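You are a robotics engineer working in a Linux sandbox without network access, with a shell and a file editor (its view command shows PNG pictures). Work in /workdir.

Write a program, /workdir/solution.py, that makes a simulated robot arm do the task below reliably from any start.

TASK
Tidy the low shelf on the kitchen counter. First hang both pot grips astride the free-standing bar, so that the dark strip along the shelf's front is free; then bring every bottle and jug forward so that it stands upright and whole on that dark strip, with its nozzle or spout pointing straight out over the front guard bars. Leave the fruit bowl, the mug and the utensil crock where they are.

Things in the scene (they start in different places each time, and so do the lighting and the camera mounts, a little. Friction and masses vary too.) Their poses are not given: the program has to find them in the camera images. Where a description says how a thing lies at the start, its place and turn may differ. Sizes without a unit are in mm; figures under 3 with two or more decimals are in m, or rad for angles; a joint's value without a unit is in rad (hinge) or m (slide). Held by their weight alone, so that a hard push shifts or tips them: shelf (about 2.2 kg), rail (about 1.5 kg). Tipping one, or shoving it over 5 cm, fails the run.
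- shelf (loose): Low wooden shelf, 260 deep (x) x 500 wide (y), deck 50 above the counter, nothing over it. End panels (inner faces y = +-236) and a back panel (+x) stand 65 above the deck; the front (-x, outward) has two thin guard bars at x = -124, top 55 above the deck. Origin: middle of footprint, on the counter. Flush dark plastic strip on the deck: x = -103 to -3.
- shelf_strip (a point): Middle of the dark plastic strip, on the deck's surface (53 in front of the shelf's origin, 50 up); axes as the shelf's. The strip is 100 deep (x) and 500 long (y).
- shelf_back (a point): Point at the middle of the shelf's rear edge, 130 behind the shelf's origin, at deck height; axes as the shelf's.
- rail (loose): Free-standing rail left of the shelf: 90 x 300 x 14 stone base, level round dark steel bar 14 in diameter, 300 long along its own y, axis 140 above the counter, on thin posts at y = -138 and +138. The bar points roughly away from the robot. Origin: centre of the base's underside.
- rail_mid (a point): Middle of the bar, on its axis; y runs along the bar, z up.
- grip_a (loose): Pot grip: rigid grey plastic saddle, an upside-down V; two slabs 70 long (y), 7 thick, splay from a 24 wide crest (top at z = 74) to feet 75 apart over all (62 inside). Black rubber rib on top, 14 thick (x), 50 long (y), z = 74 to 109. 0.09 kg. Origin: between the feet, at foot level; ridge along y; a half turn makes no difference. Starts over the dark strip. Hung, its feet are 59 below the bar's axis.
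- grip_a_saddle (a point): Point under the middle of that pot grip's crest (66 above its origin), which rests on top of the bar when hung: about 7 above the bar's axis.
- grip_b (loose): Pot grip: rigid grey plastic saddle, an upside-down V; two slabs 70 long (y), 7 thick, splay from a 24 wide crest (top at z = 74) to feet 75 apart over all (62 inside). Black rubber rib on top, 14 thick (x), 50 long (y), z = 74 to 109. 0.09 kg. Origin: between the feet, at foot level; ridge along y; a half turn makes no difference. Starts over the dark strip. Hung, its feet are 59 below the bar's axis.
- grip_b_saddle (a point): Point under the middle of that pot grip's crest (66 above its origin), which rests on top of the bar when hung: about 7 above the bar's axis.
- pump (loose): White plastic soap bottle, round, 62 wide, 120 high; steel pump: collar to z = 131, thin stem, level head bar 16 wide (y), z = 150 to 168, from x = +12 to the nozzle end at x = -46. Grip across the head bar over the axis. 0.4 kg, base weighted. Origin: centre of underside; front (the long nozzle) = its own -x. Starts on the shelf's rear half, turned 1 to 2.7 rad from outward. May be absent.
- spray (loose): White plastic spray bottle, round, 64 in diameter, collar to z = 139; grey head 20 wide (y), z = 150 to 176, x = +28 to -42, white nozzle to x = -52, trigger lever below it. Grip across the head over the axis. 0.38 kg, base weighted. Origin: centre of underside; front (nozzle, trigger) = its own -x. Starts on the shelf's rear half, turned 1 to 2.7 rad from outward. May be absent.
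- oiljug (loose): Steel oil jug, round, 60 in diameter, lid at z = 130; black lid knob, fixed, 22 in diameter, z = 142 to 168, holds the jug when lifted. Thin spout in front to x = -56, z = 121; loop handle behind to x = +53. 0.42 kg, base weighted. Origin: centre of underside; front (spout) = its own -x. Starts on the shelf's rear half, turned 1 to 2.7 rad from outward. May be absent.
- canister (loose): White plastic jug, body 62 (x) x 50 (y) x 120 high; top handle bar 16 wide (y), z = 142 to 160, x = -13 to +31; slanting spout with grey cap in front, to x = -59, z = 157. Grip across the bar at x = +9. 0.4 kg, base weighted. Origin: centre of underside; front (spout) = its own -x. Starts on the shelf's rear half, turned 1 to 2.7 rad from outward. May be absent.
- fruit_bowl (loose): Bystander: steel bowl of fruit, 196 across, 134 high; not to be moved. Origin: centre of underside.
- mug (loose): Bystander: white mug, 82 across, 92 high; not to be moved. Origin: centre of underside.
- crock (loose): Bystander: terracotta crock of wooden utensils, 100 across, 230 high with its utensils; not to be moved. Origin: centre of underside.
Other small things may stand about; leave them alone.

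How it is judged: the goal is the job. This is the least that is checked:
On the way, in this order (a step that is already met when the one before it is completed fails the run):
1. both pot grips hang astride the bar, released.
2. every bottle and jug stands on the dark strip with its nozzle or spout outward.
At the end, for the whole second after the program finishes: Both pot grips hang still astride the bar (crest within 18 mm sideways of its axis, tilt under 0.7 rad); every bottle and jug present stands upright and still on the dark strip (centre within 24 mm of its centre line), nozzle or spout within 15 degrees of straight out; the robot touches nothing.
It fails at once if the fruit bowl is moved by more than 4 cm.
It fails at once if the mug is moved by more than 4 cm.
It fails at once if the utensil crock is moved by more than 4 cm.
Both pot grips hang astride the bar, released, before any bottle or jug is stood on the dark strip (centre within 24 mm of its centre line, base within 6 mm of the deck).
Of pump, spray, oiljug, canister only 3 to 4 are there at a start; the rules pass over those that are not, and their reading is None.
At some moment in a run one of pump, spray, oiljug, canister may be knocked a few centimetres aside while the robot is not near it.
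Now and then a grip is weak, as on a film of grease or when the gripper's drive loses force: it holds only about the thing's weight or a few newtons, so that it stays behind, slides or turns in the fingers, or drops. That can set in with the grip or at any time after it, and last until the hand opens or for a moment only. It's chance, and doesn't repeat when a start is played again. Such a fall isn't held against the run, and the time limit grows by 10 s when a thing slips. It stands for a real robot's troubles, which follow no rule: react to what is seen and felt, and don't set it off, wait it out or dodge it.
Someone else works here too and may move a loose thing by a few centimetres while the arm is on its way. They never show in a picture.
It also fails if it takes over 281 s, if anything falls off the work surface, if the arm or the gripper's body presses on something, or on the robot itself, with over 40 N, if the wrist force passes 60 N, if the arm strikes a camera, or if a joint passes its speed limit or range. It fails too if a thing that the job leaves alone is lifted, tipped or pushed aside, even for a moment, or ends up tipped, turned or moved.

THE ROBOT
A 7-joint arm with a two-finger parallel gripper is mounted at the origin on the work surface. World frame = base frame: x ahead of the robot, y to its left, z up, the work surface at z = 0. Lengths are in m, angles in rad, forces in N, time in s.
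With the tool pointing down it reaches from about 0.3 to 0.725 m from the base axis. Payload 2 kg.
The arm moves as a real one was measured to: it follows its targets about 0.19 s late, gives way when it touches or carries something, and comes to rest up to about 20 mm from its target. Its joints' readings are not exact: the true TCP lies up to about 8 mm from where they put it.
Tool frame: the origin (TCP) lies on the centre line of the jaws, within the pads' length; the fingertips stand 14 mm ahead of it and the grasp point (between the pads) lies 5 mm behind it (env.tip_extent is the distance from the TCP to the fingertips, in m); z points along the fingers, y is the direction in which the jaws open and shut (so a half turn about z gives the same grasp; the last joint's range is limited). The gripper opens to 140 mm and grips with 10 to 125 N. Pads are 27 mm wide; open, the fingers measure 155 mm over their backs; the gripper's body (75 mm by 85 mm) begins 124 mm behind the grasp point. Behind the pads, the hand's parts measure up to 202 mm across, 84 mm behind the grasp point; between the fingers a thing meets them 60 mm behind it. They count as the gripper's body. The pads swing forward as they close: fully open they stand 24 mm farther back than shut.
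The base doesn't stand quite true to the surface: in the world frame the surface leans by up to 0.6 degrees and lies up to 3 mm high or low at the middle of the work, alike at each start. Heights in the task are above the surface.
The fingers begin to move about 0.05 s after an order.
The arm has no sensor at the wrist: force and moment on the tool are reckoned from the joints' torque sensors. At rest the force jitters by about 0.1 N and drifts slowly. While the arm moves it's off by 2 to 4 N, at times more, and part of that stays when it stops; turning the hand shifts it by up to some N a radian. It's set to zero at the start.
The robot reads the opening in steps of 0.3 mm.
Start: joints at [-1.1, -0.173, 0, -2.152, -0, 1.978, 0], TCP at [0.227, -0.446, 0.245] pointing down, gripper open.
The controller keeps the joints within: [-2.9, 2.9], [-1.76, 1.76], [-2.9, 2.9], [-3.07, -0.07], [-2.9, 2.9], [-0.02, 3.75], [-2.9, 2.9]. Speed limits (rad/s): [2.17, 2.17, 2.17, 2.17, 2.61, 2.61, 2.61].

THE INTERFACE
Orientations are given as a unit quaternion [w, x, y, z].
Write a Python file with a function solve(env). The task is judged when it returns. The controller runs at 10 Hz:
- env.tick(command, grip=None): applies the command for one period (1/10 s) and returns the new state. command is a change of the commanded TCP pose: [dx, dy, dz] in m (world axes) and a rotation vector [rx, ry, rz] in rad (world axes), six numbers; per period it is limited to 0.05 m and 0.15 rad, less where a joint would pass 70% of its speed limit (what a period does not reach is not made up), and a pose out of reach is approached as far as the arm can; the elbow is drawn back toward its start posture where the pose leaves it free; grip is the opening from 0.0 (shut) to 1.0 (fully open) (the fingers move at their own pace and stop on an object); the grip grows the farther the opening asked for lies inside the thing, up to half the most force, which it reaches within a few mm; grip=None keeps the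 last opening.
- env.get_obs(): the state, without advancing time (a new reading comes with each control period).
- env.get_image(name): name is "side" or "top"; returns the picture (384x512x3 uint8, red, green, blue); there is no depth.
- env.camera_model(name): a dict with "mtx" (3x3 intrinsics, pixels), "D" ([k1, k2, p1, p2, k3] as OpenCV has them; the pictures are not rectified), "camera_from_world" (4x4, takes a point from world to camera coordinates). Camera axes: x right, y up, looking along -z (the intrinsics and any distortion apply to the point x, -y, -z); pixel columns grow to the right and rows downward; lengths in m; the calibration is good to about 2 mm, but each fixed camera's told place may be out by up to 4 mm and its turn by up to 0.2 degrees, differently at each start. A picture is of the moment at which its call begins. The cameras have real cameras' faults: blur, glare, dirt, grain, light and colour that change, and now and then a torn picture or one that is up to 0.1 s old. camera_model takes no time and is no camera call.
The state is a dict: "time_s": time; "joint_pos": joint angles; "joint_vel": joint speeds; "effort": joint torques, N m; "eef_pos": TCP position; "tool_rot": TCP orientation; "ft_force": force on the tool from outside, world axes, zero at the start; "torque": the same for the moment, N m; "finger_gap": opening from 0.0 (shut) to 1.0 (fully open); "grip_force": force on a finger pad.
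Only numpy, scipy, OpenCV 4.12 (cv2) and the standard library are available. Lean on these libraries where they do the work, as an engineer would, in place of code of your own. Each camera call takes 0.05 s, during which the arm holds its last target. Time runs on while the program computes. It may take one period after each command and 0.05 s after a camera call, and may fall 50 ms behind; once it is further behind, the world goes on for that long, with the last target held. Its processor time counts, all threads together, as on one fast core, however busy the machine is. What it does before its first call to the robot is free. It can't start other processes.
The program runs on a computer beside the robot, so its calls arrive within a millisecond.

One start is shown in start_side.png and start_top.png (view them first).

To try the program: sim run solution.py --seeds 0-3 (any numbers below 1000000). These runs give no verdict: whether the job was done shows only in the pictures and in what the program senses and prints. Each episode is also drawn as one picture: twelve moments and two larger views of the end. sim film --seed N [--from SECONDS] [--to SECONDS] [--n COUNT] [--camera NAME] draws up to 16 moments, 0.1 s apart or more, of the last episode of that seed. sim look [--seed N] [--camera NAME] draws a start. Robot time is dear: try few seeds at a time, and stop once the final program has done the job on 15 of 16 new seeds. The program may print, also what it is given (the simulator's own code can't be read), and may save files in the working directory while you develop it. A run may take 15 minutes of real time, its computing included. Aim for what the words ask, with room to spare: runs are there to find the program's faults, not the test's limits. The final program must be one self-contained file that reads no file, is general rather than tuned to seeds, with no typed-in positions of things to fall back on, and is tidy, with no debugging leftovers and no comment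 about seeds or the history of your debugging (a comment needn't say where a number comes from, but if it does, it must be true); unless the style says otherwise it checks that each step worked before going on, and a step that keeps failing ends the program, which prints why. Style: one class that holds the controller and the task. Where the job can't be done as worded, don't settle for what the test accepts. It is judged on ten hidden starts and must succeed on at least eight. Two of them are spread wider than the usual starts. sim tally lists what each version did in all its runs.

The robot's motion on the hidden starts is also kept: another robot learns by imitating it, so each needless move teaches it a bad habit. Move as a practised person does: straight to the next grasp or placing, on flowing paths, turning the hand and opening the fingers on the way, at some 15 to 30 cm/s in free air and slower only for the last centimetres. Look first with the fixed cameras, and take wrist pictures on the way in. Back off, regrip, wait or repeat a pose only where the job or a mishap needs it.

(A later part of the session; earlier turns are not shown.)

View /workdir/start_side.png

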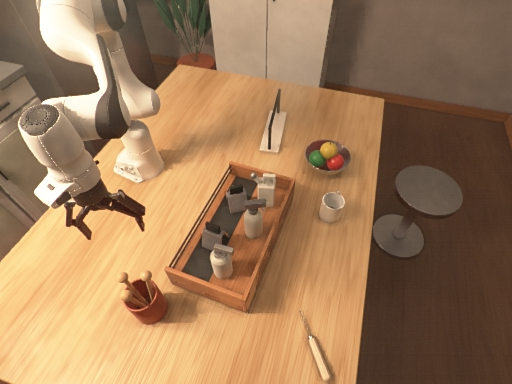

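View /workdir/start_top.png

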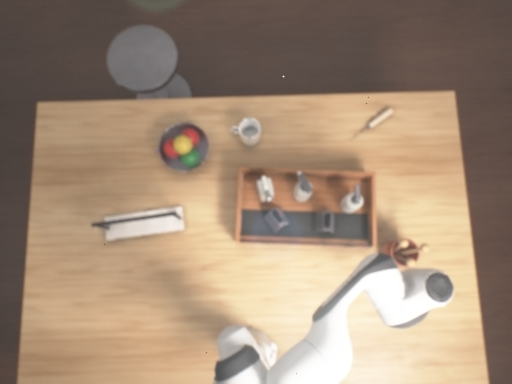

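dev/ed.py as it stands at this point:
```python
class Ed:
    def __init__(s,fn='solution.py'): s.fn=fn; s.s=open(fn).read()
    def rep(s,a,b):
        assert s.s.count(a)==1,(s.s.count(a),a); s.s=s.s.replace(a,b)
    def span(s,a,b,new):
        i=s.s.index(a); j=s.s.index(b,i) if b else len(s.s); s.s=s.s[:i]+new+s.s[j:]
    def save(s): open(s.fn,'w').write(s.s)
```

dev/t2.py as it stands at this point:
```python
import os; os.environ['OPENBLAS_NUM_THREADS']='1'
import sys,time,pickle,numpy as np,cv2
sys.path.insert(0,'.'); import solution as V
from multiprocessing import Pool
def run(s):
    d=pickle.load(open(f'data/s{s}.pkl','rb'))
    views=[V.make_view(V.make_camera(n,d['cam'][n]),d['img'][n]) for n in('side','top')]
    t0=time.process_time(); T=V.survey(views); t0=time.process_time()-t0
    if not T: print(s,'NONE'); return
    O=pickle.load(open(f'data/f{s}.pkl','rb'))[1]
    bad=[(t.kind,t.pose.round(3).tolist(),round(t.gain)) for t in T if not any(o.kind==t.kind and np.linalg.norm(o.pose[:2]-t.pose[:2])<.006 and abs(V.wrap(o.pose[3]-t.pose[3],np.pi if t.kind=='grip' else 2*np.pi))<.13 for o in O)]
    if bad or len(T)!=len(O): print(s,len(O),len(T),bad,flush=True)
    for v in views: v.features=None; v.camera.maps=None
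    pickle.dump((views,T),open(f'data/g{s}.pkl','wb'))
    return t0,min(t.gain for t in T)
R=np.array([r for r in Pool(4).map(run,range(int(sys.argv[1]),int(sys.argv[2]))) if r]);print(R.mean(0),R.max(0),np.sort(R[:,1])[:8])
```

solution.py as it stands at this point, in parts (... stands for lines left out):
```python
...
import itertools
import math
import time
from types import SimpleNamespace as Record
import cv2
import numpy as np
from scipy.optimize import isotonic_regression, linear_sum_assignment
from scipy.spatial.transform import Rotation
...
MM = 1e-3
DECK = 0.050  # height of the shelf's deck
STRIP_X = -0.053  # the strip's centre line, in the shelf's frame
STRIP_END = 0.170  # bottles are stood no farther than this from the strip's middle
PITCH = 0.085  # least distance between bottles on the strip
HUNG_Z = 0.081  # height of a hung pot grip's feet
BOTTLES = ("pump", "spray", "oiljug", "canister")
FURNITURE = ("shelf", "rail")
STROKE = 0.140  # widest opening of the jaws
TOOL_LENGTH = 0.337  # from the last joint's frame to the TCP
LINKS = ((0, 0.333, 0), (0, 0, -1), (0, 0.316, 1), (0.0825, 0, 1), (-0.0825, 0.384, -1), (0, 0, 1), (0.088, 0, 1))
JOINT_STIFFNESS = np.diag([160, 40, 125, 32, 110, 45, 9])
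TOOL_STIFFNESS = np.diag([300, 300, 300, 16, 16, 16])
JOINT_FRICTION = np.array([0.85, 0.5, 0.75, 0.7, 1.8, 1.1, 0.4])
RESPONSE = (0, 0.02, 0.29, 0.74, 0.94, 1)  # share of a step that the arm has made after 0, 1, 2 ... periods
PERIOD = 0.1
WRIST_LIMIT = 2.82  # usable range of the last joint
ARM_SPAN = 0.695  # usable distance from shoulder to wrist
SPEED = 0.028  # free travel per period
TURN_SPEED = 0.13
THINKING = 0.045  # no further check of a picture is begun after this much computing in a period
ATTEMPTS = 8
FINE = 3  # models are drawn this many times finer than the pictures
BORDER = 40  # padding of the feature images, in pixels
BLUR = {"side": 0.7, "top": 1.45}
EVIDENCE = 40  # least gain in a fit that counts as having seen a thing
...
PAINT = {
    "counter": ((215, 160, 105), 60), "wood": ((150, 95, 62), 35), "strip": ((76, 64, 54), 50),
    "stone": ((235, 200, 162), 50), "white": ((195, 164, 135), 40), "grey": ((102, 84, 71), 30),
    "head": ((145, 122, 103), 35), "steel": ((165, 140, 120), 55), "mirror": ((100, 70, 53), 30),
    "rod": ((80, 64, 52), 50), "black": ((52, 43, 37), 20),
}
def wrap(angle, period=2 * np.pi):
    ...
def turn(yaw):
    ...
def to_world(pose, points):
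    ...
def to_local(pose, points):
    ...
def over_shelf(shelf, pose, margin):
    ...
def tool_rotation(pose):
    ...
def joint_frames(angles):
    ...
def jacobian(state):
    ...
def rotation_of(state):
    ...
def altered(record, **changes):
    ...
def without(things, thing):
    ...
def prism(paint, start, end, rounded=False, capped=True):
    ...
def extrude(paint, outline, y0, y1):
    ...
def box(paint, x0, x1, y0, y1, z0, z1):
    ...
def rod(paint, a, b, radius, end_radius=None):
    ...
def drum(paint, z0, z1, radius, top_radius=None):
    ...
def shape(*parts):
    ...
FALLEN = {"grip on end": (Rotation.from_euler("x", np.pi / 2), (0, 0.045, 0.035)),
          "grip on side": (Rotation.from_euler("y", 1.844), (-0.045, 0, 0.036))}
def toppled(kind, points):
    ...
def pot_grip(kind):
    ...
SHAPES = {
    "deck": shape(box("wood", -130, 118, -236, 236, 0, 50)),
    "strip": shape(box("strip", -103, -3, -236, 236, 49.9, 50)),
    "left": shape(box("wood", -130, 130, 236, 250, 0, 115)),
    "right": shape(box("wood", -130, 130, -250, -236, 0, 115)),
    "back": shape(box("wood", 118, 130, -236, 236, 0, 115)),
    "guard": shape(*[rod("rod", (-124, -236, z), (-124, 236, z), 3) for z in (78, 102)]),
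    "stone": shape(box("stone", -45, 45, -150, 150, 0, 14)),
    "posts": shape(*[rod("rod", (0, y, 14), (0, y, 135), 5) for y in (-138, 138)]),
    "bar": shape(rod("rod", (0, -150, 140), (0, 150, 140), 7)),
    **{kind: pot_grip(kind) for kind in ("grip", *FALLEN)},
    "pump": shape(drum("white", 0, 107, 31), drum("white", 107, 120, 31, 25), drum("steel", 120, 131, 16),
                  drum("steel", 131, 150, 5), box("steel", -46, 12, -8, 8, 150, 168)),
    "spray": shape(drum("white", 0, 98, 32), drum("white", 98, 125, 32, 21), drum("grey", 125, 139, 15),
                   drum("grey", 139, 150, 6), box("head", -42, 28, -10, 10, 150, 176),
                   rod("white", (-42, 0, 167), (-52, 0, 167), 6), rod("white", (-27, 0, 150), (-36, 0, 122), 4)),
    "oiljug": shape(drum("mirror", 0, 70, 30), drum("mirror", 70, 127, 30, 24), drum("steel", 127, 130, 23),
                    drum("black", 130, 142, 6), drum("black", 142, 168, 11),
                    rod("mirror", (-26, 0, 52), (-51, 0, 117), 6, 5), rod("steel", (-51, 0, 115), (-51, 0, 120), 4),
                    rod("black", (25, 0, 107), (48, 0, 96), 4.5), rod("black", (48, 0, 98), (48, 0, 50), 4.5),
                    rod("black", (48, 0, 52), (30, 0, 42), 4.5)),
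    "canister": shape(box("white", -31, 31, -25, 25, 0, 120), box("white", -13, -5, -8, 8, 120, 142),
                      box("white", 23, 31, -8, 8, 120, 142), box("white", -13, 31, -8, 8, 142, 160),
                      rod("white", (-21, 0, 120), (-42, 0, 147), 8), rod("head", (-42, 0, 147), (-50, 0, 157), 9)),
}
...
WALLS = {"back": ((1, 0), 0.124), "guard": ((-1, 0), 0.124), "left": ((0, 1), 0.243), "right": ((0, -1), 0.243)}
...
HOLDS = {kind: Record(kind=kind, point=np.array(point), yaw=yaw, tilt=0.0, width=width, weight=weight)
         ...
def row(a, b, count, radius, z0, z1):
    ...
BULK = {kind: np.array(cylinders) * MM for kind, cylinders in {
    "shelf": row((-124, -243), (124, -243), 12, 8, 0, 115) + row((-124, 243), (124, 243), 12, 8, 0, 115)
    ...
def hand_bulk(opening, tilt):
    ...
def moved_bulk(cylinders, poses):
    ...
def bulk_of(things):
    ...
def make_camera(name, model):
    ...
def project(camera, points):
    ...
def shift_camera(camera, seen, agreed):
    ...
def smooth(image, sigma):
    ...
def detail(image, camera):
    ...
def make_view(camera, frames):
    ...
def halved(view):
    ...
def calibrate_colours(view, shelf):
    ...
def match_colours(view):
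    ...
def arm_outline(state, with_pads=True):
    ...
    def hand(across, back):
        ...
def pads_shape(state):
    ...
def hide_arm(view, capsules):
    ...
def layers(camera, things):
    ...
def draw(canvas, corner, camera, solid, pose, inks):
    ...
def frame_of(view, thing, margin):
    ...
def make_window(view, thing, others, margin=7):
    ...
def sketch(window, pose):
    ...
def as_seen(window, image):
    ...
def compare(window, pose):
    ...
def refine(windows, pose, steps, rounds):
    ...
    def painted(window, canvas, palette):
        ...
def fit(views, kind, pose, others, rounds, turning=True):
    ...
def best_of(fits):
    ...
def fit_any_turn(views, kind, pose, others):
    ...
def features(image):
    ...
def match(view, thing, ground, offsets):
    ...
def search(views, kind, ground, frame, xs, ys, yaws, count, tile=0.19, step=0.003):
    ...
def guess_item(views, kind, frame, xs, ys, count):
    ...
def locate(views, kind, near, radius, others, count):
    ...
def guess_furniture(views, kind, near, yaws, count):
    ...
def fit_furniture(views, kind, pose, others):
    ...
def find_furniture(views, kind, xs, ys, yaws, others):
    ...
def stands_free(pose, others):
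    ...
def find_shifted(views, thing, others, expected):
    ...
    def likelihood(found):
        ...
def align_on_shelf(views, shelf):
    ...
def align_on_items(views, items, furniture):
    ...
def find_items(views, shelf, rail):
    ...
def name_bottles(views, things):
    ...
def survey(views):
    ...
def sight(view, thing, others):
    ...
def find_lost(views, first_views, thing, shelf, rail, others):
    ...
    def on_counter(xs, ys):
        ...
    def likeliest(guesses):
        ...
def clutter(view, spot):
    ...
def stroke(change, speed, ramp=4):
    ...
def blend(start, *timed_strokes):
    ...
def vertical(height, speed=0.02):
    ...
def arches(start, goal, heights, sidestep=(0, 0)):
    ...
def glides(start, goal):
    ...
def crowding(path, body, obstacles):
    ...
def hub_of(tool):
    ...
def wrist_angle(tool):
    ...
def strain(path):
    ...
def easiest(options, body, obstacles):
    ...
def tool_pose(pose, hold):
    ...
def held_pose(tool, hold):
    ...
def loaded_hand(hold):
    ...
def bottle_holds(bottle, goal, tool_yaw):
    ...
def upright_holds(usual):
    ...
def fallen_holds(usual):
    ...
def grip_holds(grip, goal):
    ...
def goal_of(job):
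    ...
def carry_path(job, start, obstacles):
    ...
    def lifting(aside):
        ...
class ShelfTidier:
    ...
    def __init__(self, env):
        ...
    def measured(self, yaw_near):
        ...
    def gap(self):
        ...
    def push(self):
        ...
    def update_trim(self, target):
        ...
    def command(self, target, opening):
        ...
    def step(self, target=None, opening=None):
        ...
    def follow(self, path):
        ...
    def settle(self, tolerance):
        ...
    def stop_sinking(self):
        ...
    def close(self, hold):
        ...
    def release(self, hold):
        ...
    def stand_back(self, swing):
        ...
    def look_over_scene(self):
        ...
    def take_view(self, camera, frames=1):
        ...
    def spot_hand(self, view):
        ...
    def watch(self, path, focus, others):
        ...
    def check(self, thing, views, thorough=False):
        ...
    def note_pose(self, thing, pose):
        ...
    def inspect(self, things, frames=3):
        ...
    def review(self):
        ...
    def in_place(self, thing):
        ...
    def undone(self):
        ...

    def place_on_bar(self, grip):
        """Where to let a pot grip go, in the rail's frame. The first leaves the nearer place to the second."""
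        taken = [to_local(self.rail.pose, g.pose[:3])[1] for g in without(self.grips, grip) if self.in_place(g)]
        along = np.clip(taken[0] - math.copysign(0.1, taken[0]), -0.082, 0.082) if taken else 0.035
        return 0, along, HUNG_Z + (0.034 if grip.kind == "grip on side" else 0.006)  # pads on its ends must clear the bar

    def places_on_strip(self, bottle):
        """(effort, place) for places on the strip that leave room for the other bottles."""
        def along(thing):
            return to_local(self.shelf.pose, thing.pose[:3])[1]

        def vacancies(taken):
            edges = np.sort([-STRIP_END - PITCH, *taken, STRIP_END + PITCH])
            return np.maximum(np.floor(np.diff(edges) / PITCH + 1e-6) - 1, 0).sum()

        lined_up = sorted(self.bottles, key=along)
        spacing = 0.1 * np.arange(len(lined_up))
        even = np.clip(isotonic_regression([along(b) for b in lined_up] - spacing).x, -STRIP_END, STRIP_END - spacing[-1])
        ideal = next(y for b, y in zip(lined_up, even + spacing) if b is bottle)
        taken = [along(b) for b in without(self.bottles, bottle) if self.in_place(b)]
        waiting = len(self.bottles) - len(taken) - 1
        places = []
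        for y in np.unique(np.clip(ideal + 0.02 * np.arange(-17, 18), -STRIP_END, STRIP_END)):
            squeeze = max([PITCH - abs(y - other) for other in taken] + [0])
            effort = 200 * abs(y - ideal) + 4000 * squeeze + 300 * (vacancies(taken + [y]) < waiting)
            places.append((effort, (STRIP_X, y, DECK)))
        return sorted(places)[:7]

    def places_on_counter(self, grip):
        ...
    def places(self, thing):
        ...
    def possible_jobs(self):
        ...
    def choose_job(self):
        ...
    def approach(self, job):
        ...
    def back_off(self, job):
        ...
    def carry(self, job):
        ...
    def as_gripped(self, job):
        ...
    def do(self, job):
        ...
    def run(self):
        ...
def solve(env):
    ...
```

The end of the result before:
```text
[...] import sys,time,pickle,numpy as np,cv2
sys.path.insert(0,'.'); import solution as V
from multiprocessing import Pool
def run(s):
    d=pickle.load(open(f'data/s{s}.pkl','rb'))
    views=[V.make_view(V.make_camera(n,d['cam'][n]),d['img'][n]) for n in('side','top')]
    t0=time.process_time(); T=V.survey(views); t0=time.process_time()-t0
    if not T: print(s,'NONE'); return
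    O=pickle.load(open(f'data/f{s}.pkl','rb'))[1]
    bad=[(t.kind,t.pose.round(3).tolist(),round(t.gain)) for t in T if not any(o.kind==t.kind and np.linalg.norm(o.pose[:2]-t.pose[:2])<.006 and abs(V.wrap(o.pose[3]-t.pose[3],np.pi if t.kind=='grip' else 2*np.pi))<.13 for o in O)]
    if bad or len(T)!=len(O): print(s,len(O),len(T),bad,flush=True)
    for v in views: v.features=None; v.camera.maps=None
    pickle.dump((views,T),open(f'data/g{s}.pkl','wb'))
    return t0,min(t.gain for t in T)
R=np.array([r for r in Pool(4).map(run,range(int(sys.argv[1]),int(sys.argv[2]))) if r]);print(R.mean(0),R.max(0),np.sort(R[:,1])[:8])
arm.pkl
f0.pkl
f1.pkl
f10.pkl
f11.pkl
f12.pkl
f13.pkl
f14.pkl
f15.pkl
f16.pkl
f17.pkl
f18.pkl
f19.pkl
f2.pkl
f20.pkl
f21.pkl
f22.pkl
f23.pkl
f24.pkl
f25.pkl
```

```bash
cd /workdir && cat > dev/e10.py <<'EOF'
from ed import Ed
e=Ed()
e.span('        return 0, along, HUNG_Z + (0.034','\n\n    def places_on_strip','        return 0, along, HUNG_Z + 0.006')
e.save()
EOF
PYTHONPATH=dev python3 dev/e10.py && cat > dev/t5.py <<'EOF'
import sys,pickle,time,numpy as np
sys.path.insert(0,'.'); import solution as S
np.set_printoptions(precision=2,suppress=True,linewidth=200)
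for s in (14,15,16,17,20):
    views,T=pickle.load(open(f'data/g{s}.pkl','rb'))
    print(s,T[1].pose)
    for r in (.36,.44): print(np.array([S.clutter(views[1],r*S.turn(a)[:,0]) for a in np.arange(0,1.5,.15)]))
    c=S.ShelfTidier.__new__(S.ShelfTidier); c.things=T;c.shelf,c.rail=T[:2];c.first_views=views
    c.grips=[t for t in T if t.kind=='grip'];c.bottles=[t for t in T if t.kind in S.BOTTLES];c.target=np.array([.3,0,.3,0,0])
    for t in T:t.bumps=[]
    j=c.choose_job()
    c.grips=c.grips[:1]
    for k in S.FALLEN:
        c.grips[0].kind=k;t0=time.time();j=c.choose_job();print(k,j.base.pose,j.hold.tilt,j.final_hold.kind,j.final_hold.tilt,time.time()-t0)
EOF
python3 dev/t5.py
```

```text
14 [0.59 0.37 0.   0.16]
[0.39 0.38 0.3  0.18 0.14 0.16 0.16 0.18 0.18 0.19]
[0.39 0.37 0.29 0.18 0.16 0.14 0.16 0.16 0.18 0.18]
grip on end [0.32 0.3  0.   0.75] -0.3 grip on end -0.3 0.03177809715270996
grip on side [0.32 0.3  0.   2.32] 0 grip on side 0 0.037206411361694336
15 [0.49 0.33 0.   0.21]
[0.12 0.15 0.16 0.16 0.16 0.16 0.14 0.1  0.1  0.1 ]
[0.36 0.35 0.34 0.34 0.28 0.15 0.14 0.12 0.1  0.1 ]
grip on end [0.18 0.31 0.   1.05] 0 grip on end 0 0.026946544647216797
grip on side [0.18 0.31 0.   2.62] 0 grip on side 0 0.02787613868713379
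16 [0.46 0.32 0.   0.23]
[0.45 0.44 0.14 0.13 0.03 0.04 0.05 0.05 0.07 0.09]
[0.47 0.47 0.46 0.46 0.46 0.42 0.06 0.07 0.07 0.07]
grip on end [0.3 0.2 0.  0.6] -0.3 grip on end -0.3 0.03119683265686035
grip on side [0.3  0.2  0.   2.17] -0.3 grip on side -0.3 0.028007030487060547
17 [0.39 0.28 0.   0.08]
[0.34 0.34 0.32 0.32 0.32 0.3  0.14 0.16 0.17 0.21]
[0.34 0.33 0.32 0.32 0.33 0.33 0.33 0.23 0.25 0.25]
grip on end [0.22 0.28 0.   0.9 ] 0 grip on end 0 0.03558540344238281
grip on side [0.22 0.28 0.   2.47] -0.70072 grip 1.14328 0.0289614200592041
20 [0.43 0.41 0.   0.32]
[0.39 0.37 0.36 0.21 0.18 0.16 0.14 0.14 0.14 0.13]
[0.39 0.38 0.37 0.38 0.36 0.3  0.16 0.15 0.15 0.14]
grip on end [0.22 0.28 0.   0.9 ] 0 grip on end 0 0.03521442413330078
grip on side [0.08 0.35 0.   2.92] -0.3 grip on side -0.3 0.03118753433227539
```

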